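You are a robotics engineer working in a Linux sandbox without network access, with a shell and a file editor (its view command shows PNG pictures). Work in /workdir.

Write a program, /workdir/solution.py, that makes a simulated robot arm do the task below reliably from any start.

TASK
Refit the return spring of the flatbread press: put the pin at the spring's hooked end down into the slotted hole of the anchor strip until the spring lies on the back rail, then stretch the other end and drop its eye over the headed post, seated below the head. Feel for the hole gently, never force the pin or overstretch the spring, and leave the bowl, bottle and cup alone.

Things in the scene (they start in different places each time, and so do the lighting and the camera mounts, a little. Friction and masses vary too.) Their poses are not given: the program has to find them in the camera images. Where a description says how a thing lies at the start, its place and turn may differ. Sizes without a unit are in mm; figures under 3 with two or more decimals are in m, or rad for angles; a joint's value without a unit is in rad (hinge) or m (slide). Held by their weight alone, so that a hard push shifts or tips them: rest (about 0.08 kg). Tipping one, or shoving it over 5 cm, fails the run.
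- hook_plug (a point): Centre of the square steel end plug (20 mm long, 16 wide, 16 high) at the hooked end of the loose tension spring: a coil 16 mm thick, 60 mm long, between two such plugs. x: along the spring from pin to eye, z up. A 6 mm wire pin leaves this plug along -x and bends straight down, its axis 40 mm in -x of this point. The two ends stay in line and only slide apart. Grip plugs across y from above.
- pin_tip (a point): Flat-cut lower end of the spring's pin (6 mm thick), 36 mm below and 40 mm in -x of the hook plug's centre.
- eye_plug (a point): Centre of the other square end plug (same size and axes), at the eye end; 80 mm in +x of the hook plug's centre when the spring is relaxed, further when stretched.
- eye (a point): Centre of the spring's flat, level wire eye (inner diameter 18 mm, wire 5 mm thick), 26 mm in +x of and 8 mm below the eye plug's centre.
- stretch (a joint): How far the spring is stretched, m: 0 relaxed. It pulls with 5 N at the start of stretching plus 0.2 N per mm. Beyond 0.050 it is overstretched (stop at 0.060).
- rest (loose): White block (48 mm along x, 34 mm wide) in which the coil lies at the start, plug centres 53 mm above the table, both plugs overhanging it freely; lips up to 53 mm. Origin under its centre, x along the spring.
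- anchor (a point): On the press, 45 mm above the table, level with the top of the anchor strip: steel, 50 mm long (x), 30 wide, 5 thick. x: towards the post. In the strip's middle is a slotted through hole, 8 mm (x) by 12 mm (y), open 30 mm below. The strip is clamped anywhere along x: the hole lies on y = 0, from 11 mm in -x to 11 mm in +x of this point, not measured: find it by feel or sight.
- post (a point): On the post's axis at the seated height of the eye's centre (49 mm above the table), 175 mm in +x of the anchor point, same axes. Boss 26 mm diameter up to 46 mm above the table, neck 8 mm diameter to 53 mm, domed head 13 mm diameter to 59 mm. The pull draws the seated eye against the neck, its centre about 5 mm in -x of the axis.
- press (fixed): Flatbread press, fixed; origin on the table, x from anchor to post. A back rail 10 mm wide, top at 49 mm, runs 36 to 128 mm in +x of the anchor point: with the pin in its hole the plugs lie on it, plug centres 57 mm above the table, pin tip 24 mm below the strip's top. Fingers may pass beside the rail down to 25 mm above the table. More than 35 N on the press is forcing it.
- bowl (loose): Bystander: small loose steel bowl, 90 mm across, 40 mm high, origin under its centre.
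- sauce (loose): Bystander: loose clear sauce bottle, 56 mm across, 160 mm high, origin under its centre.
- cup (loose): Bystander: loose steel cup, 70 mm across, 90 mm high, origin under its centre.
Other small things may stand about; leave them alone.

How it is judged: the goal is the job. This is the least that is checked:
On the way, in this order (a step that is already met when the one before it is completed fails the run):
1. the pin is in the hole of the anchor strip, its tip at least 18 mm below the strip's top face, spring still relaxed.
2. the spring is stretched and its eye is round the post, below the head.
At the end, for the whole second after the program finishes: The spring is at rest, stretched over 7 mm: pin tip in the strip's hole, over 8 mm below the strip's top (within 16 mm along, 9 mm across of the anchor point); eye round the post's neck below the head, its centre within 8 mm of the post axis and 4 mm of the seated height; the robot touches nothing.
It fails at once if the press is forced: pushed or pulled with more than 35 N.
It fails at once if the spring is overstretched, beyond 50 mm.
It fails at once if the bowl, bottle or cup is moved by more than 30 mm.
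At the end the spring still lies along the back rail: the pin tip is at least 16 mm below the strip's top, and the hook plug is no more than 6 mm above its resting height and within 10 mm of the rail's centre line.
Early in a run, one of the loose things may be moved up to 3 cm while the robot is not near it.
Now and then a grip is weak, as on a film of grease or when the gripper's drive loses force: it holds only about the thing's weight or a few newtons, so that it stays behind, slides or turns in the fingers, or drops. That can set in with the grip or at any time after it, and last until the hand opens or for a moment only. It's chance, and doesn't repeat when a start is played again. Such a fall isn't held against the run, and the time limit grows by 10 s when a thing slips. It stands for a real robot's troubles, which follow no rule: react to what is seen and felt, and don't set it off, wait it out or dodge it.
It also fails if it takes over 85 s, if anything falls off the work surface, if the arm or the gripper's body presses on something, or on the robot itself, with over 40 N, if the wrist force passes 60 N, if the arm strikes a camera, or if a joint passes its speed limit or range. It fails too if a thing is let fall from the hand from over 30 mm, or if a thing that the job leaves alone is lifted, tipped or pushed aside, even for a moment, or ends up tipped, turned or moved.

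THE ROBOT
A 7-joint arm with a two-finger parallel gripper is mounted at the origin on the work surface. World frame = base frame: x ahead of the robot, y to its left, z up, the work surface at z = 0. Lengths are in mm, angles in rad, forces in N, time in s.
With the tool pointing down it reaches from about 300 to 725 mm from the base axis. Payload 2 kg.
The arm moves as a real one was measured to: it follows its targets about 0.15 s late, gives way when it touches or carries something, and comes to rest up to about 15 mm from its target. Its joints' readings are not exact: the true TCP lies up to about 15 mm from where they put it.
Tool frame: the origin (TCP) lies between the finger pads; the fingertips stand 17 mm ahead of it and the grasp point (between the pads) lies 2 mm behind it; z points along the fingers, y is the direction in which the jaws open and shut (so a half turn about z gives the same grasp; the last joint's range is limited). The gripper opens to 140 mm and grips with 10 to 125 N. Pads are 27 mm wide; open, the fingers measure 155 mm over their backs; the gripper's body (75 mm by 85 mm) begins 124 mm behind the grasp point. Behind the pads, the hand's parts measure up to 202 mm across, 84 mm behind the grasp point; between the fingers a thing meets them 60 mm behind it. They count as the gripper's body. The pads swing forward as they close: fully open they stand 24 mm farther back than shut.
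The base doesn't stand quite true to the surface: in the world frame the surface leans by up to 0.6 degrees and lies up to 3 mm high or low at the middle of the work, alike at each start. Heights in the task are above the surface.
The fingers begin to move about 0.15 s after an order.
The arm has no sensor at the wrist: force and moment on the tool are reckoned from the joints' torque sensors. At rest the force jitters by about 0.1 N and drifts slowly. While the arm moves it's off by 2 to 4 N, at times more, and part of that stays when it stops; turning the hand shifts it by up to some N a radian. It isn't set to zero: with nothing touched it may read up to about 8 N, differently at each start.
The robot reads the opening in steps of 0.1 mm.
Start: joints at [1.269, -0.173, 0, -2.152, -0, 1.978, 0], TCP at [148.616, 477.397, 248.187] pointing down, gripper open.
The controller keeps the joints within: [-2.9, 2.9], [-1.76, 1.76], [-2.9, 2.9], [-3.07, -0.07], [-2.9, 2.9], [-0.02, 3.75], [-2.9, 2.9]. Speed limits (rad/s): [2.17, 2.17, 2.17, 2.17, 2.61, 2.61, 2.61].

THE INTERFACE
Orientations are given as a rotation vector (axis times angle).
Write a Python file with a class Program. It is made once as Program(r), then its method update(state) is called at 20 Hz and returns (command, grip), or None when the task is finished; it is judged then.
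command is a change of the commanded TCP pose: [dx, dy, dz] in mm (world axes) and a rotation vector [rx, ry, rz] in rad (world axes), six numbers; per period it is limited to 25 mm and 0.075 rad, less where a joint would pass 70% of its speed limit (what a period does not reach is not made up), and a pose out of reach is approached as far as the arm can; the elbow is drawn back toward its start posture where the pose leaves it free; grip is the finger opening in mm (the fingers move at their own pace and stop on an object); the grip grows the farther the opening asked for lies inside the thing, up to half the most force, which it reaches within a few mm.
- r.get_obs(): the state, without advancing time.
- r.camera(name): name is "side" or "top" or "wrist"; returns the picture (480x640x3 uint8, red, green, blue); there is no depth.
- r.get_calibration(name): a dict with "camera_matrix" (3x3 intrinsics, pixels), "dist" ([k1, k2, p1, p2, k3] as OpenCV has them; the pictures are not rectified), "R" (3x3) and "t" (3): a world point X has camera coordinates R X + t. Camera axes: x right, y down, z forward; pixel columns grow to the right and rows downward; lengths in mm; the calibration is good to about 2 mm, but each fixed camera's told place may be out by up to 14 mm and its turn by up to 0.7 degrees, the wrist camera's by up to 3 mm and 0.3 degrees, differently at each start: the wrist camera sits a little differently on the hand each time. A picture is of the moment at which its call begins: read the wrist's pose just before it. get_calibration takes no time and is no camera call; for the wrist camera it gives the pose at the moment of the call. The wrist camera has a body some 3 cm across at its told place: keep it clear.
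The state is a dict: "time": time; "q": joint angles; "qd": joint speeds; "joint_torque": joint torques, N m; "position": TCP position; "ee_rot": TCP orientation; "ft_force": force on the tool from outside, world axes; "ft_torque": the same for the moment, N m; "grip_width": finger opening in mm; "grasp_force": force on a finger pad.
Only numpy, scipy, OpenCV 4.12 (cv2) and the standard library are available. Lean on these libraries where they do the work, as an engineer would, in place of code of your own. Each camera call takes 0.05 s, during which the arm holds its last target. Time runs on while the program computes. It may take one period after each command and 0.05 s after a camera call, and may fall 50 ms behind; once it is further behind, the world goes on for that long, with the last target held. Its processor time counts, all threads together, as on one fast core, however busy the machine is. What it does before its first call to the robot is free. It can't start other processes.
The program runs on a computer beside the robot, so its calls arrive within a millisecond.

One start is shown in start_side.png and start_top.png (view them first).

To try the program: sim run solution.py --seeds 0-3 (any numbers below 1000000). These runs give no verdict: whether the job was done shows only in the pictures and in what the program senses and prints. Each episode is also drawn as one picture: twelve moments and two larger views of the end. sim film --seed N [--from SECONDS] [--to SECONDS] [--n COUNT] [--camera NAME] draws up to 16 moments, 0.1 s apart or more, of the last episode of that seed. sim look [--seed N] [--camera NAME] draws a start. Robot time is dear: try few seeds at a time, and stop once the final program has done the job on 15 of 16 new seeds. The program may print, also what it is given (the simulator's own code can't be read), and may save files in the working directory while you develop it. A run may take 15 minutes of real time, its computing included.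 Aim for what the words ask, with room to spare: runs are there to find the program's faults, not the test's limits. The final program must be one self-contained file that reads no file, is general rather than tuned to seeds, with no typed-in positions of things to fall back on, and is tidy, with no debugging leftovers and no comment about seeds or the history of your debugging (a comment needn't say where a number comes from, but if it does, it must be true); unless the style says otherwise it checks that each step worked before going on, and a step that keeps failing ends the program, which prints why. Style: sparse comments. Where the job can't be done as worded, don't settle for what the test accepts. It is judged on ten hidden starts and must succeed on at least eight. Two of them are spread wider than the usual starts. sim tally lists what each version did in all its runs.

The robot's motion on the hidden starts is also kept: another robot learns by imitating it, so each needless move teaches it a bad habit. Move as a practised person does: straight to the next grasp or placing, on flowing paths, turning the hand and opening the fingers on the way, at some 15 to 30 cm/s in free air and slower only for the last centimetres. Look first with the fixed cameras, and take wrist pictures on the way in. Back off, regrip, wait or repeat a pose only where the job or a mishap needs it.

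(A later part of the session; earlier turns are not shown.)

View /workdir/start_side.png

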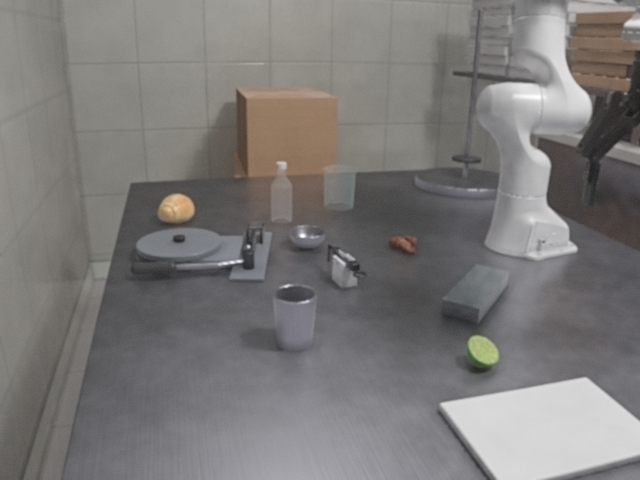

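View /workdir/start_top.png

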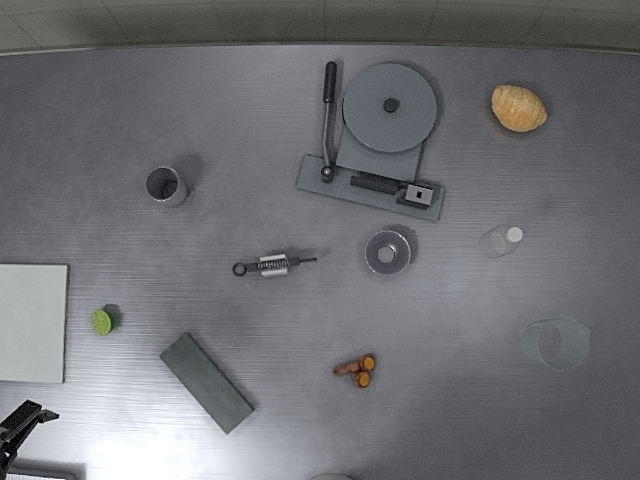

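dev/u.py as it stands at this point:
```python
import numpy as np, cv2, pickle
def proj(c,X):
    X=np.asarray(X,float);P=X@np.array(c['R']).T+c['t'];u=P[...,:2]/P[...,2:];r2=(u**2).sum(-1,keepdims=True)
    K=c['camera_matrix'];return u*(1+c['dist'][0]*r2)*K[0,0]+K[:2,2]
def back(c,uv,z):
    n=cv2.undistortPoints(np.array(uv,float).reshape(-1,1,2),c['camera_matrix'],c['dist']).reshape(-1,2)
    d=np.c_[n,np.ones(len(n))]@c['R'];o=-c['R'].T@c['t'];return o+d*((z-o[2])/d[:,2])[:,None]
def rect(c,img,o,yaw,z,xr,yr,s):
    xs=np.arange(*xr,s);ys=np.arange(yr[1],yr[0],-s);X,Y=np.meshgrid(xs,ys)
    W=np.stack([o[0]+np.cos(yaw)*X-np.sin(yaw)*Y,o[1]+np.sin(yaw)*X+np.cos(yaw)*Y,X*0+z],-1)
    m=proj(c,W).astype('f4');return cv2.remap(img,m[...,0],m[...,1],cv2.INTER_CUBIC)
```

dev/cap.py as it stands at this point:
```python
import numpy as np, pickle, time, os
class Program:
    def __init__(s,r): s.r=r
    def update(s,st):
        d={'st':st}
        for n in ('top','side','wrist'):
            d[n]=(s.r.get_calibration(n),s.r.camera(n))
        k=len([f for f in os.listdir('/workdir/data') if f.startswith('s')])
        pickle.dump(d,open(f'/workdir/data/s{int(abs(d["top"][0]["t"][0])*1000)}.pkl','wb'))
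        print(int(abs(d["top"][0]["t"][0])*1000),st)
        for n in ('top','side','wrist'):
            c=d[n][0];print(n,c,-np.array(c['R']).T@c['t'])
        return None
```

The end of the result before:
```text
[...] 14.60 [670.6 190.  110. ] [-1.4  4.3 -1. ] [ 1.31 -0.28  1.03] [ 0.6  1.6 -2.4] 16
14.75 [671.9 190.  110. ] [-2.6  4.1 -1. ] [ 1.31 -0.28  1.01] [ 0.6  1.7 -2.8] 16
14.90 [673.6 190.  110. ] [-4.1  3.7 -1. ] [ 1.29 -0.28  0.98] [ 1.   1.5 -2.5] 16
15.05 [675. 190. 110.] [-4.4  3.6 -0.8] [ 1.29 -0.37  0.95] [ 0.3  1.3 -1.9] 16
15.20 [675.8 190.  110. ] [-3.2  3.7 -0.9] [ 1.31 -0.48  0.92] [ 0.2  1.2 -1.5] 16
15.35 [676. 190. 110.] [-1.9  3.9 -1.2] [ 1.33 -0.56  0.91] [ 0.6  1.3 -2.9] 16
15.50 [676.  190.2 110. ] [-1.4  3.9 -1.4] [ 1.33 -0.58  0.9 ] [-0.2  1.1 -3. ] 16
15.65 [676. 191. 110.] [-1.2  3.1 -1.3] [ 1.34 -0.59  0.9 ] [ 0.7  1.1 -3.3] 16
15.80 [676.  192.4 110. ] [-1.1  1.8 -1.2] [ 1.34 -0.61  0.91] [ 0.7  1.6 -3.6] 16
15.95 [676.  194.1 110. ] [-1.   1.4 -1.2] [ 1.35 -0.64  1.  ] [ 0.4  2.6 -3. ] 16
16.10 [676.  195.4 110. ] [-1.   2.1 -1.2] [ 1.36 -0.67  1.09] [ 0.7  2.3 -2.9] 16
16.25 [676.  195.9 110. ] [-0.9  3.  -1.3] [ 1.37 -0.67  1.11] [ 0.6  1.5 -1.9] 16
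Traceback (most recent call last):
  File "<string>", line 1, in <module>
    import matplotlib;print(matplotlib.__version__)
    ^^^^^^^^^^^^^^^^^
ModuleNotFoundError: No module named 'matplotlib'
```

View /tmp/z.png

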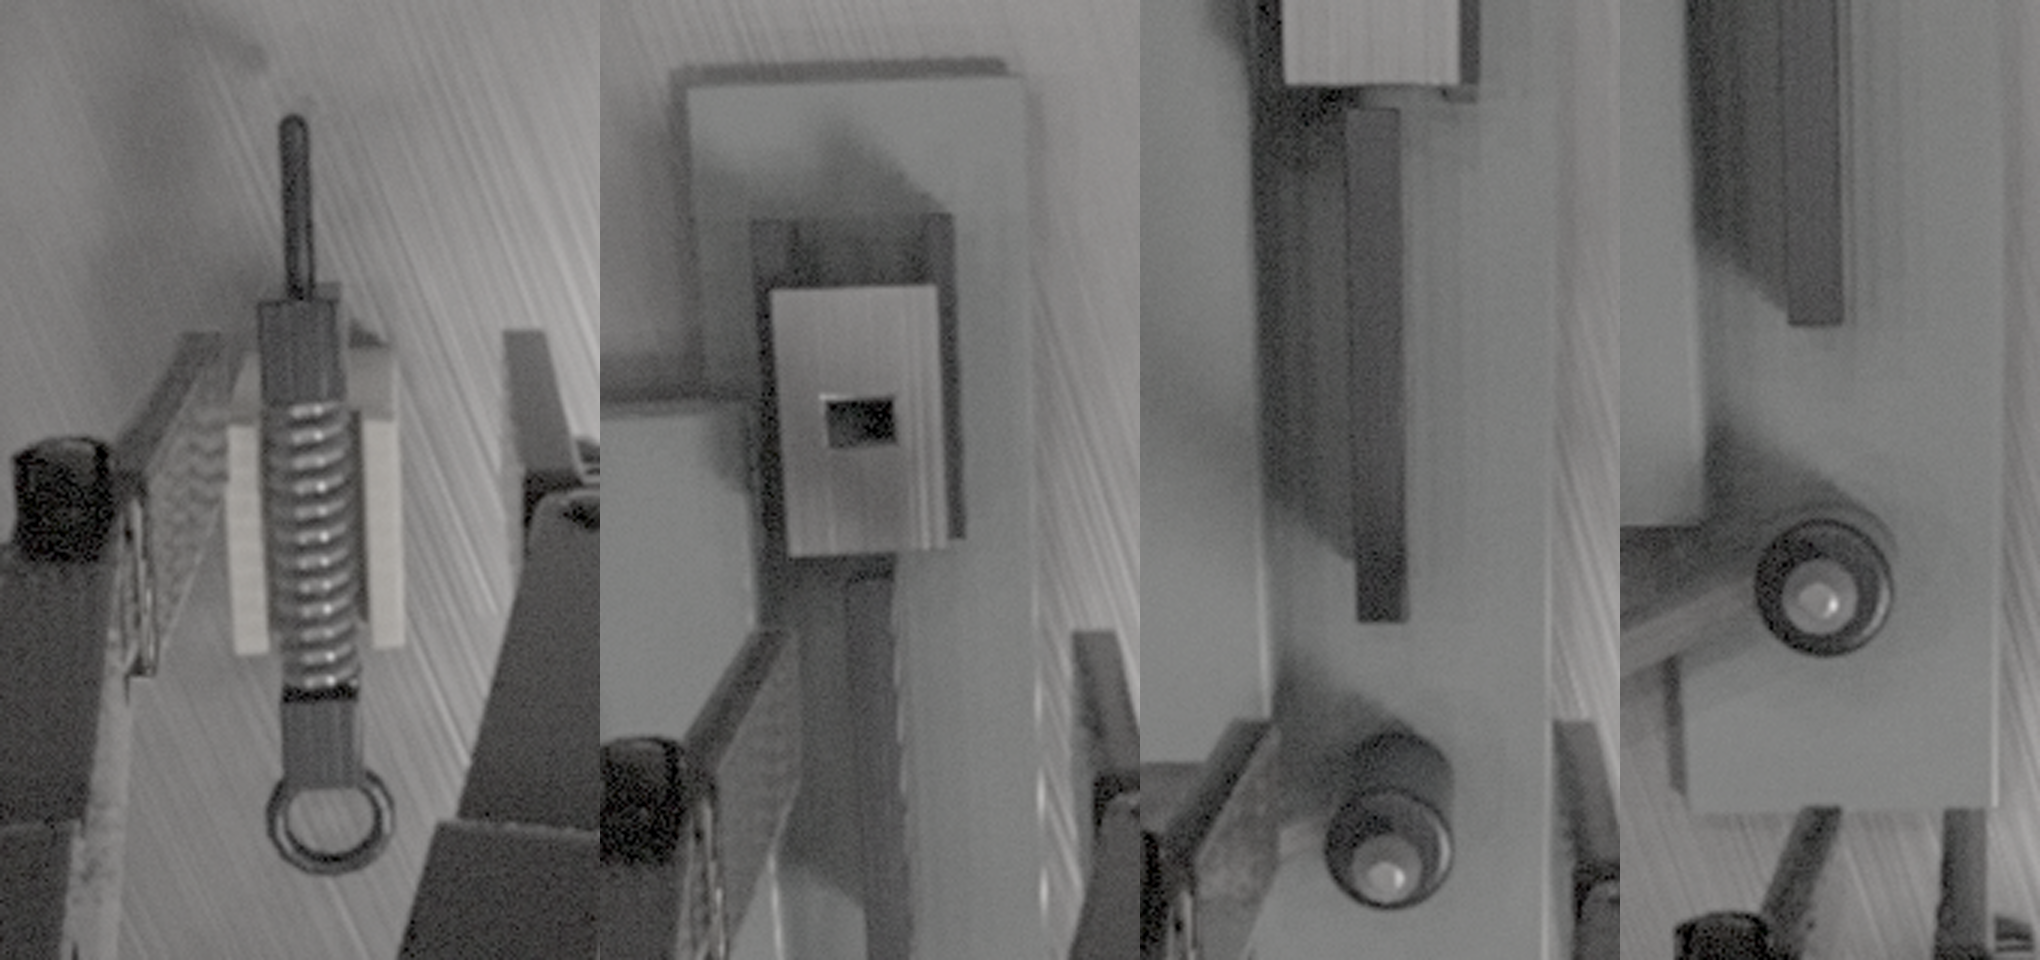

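```bash
cd /workdir; cat > dev/geo.py <<'E'
import sys;sys.path.insert(0,'dev')
from u import *
l,p=pickle.load(open('data/ex0.pkl','rb'))
out=[]
for i in (3,4,5,6):
    st,c,im=p[i]
    g=(255*(im[...,::-1]/255.)**.6).astype('u1')
    g=cv2.resize(g[:,:400],None,fx=2.5,fy=2.5,interpolation=cv2.INTER_CUBIC)
    for u in range(0,400,50):
        for v in range(0,480,50):
            cv2.circle(g,(int((u+.5)*2.5-.5),int((v+.5)*2.5-.5)),2,(0,0,255),-1)
    out.append(g)
cv2.imwrite('/tmp/z.png',np.hstack([out[0],out[2]]))
d=pickle.load(open('data/s18092.pkl','rb'));c,im=d['top']
cv2.imwrite('/tmp/y.png',rect(c,im[...,::-1].copy(),(614,-9),np.arctan2(163.5,52),45,(-100,300),(-300,80),.4))
E
python3 dev/geo.py
```

View /tmp/z.png

View /tmp/y.png

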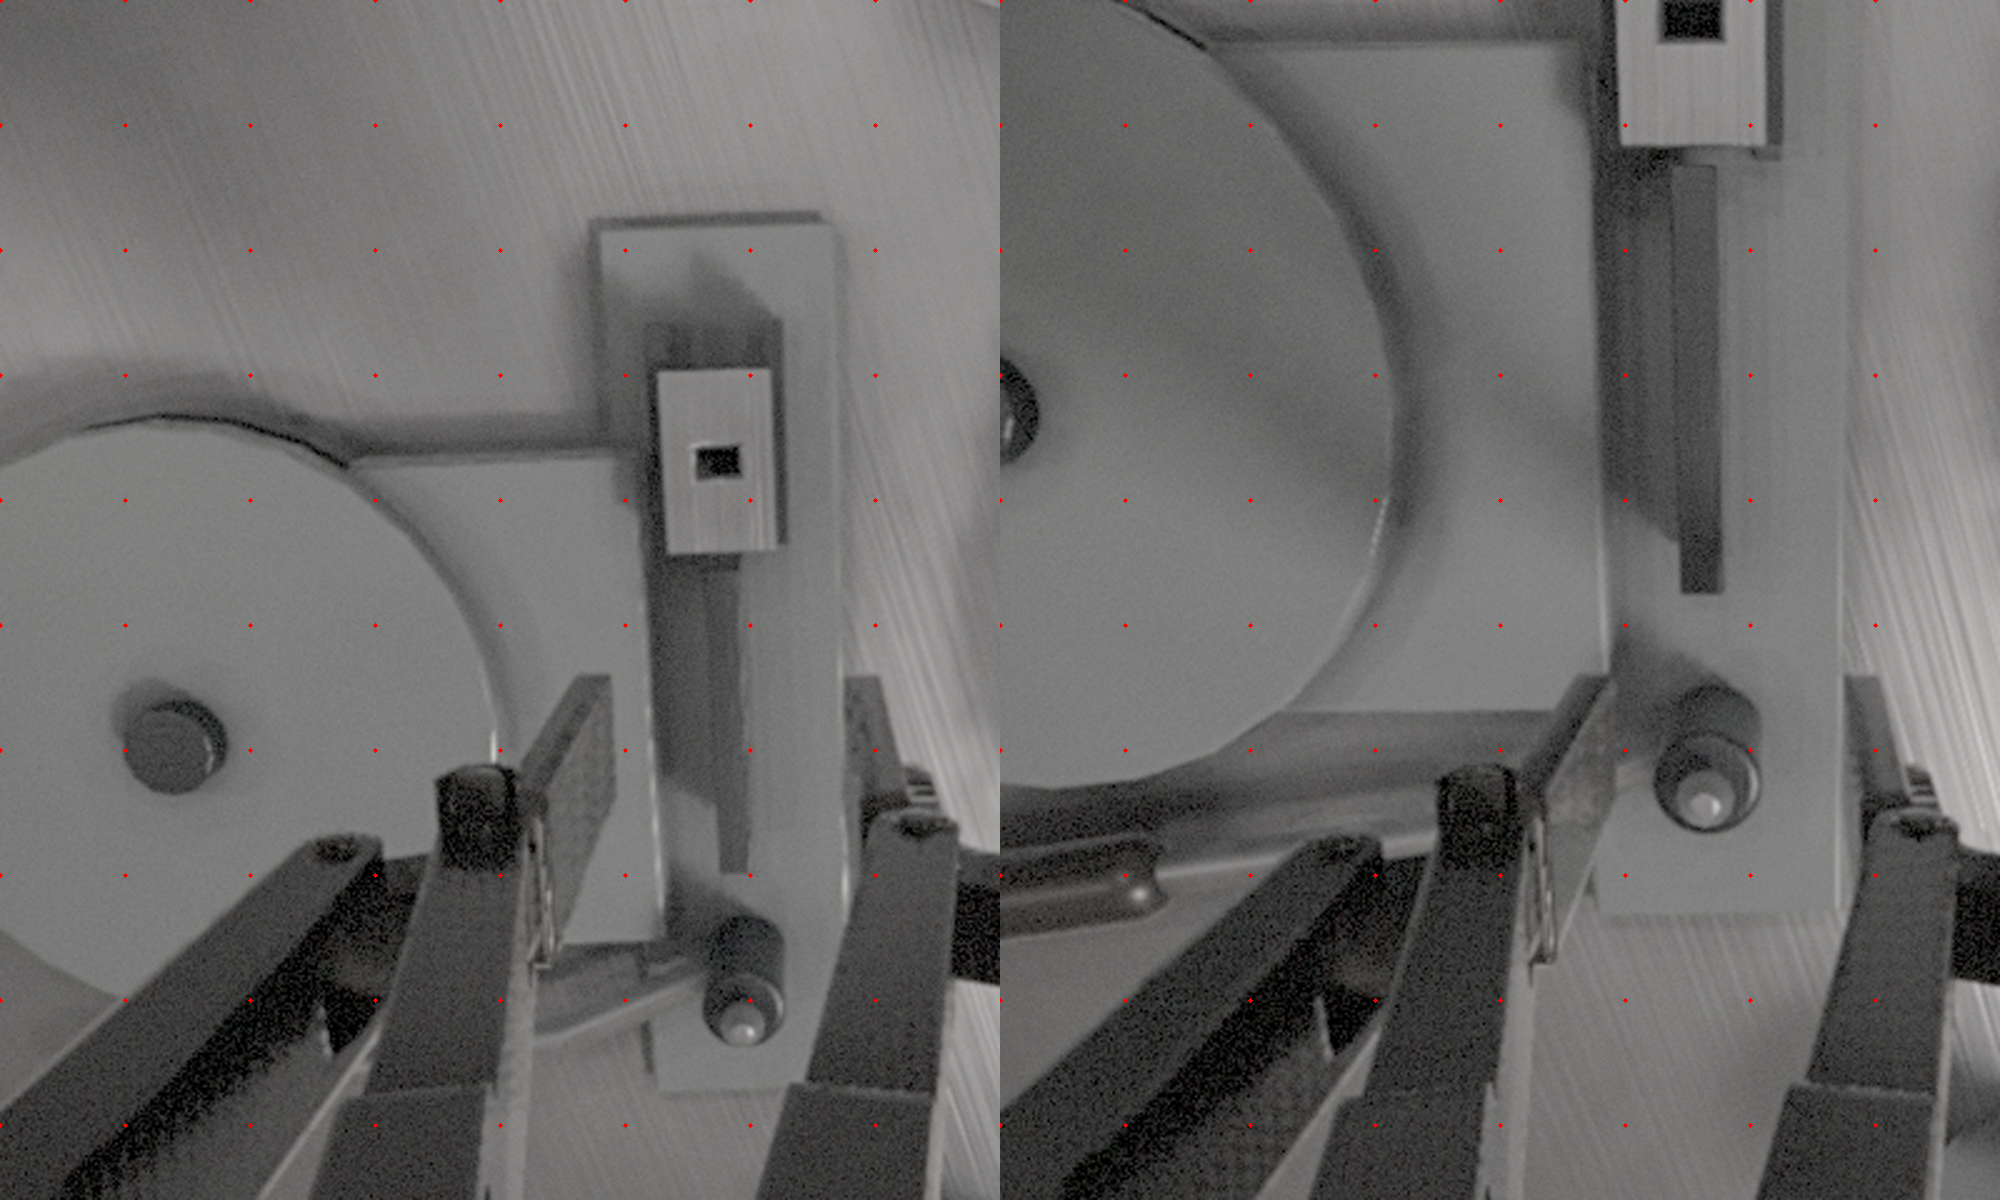

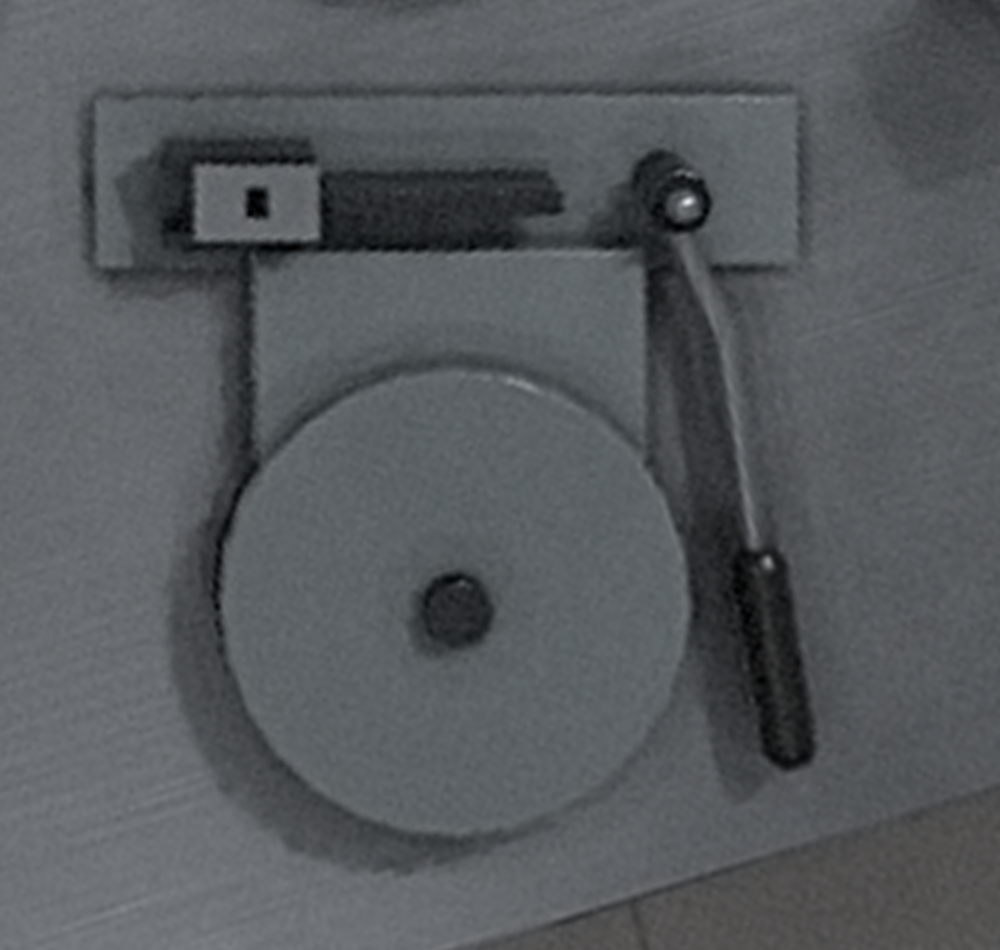

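```bash
cd /workdir; cat > dev/geo.py <<'E'
import sys;sys.path.insert(0,'dev')
from u import *
from scipy.optimize import least_squares
from scipy.spatial.transform import Rotation as Ro
np.set_printoptions(suppress=True,precision=2,linewidth=200)
l,p=pickle.load(open('data/ex0.pkl','rb'))
d=pickle.load(open('data/s18092.pkl','rb'));ct,im=d['top']
yaw=np.arctan2(163.5,52)
def topuv(u,v):
    X=-100+u*.4;Y=80-v*.4
    return proj(ct,[614+np.cos(yaw)*X-np.sin(yaw)*Y,-9+np.sin(yaw)*X+np.cos(yaw)*Y,45])
names=dict(h=0,x0=-65,x1=220,w=35,zp=10,a0=0,a1=156,ay=-25,za=22,kx=78,ky=-165,kz=55,dz=40,dr=93)
def pts(g):
    h=g['h']
    return dict(s1=(h-25,-15,45),s2=(h-25,15,45),s3=(h+25,15,45),s4=(h+25,-15,45),r1=(36,-5,49),r2=(36,5,49),r3=(128,5,49),r4=(128,-5,49),b=(175,0,46),
     p1=(g['x0'],-g['w'],g['zp']),p2=(g['x0'],g['w'],g['zp']),p3=(g['x1'],g['w'],g['zp']),p4=(g['x1'],-g['w'],g['zp']),a0=(g['a0'],g['ay'],g['za']),a1=(g['a1'],g['ay'],g['za']),k=(g['kx'],g['ky'],g['kz']),
     d1=(g['kx'],g['ky']+g['dr'],g['dz']))
o3=dict(s1=(657,371),s2=(771,368),s3=(777,549),s4=(668,554),r4=(722,873),r3=(749,872),b=(743,1012),p1=(600,232),p2=(833,225),p4=(660,1090),a0=(637,457),a1=(663,940),k=(170,750))
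o5=dict(s4=(620,146),s3=(765,144),r1=(672,166),r2=(717,166),r4=(681,593),r3=(722,593),b=(707,781),p4=(600,914),p3=(840,910),a0=(590,42),a1=(610,710))
ot=dict(s1=(194,240),s2=(194,164),s3=(319,164),s4=(319,241),b=(683,203),p1=(100,265),p2=(97,97),p3=(798,96),p4=(798,262),a0=(255,252),a1=(645,250),k=(458,610))
V=[(p[3][1],{k:(np.array(v)+.5)/2.5-.5 for k,v in o3.items()}),(p[5][1],{k:(np.array(v)+.5)/2.5-.5 for k,v in o5.items()}),(ct,{k:topuv(*v) for k,v in ot.items()})]
def res(x):
    g=dict(zip(names,x[18:]));P=pts(g);r=[]
    for i,(c,o) in enumerate(V):
        q=x[6*i:6*i+6];R=Ro.from_rotvec([q[3],q[4],0])*Ro.from_rotvec([0,0,q[5]])
        for k,uv in o.items(): r+=list(proj(c,R.apply(P[k])+q[:3])-uv)
        r+=list(q[3:5]/.02)
    return np.r_[r,(x[18:]-list(names.values()))/100]
s=least_squares(res,np.r_[[614,-9,0,0,0,yaw]*3,list(names.values())]);print(s.x[:18].reshape(3,6)*[1,1,1,57.3,57.3,57.3],dict(zip(names,s.x[18:].round(1))),s.fun.std())
E
python3 dev/geo.py
```

```text
[[621.67 -19.94   7.11  -0.56  -0.69  73.28]
 [621.08 -16.5    5.3    0.15  -0.7   73.27]
 [612.94 -12.06   1.16   0.37   0.41  72.66]] {'h': np.float64(6.5), 'x0': np.float64(-58.0), 'x1': np.float64(231.3), 'w': np.float64(34.2), 'zp': np.float64(6.8), 'a0': np.float64(6.5), 'a1': np.float64(165.0), 'ay': np.float64(-25.8), 'za': np.float64(21.7), 'kx': np.float64(84.7), 'ky': np.float64(-163.1), 'kz': np.float64(49.6), 'dz': np.float64(40.0), 'dr': np.float64(93.0)} 0.5041911991445507
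```

```bash
cd /workdir; sed -i '/print(n,c/d;/for n in (.top.,.side.,.wrist.):$/{x;s/^/x/;/xx/{x;d};x}' dev/cap.py; sed -i 's/\*1000),st)/*1000))/' dev/cap.py; sim run dev/cap.py --seeds 2-13 | grep -v peaks | tr '\n' ' '; python3 -c "
import pickle,cv2,glob,numpy as np
F=sorted(glob.glob('data/s*.pkl'));D=[pickle.load(open(f,'rb')) for f in F]
def z(a): return cv2.resize((255*(a[...,::-1]/255.)**.6).astype('u1'),None,fx=3,fy=3,interpolation=cv2.INTER_CUBIC)
T=[np.hstack([z(d['wrist'][1][265:365,70:150]),z(d['wrist'][1][265:365,430:510])]) for d in D[:12]]
cv2.imwrite('/tmp/z.png',np.vstack([np.hstack(T[i:i+4]) for i in (0,4,8)]))
T=[d['top'][1][:,:,::-1][20:400,80:560] for d in D[:12]]
cv2.imwrite('/tmp/y.png',np.vstack([np.hstack(T[i:i+4]) for i in (0,4,8)]))
"
```

View /tmp/z.png

View /tmp/y.png

```text
seed 2: ran (1.45 s)   printed:     49152 seed 3: ran (1.45 s)   printed:     1863 seed 4: ran (1.45 s)   printed:     30096 seed 5: ran (1.45 s)   printed:     16507 seed 6: ran (1.45 s)   printed:     2588 seed 7: ran (1.45 s)   printed:     21483 seed 8: ran (1.45 s)   printed:     8037 seed 9: ran (1.45 s)   printed:     31206 seed 10: ran (1.45 s)   printed:     66958 seed 11: ran (1.45 s)   printed:     40030 seed 12: ran (1.45 s)   printed:     36657 seed 13: ran (1.45 s)   printed:     50517 12 run
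```

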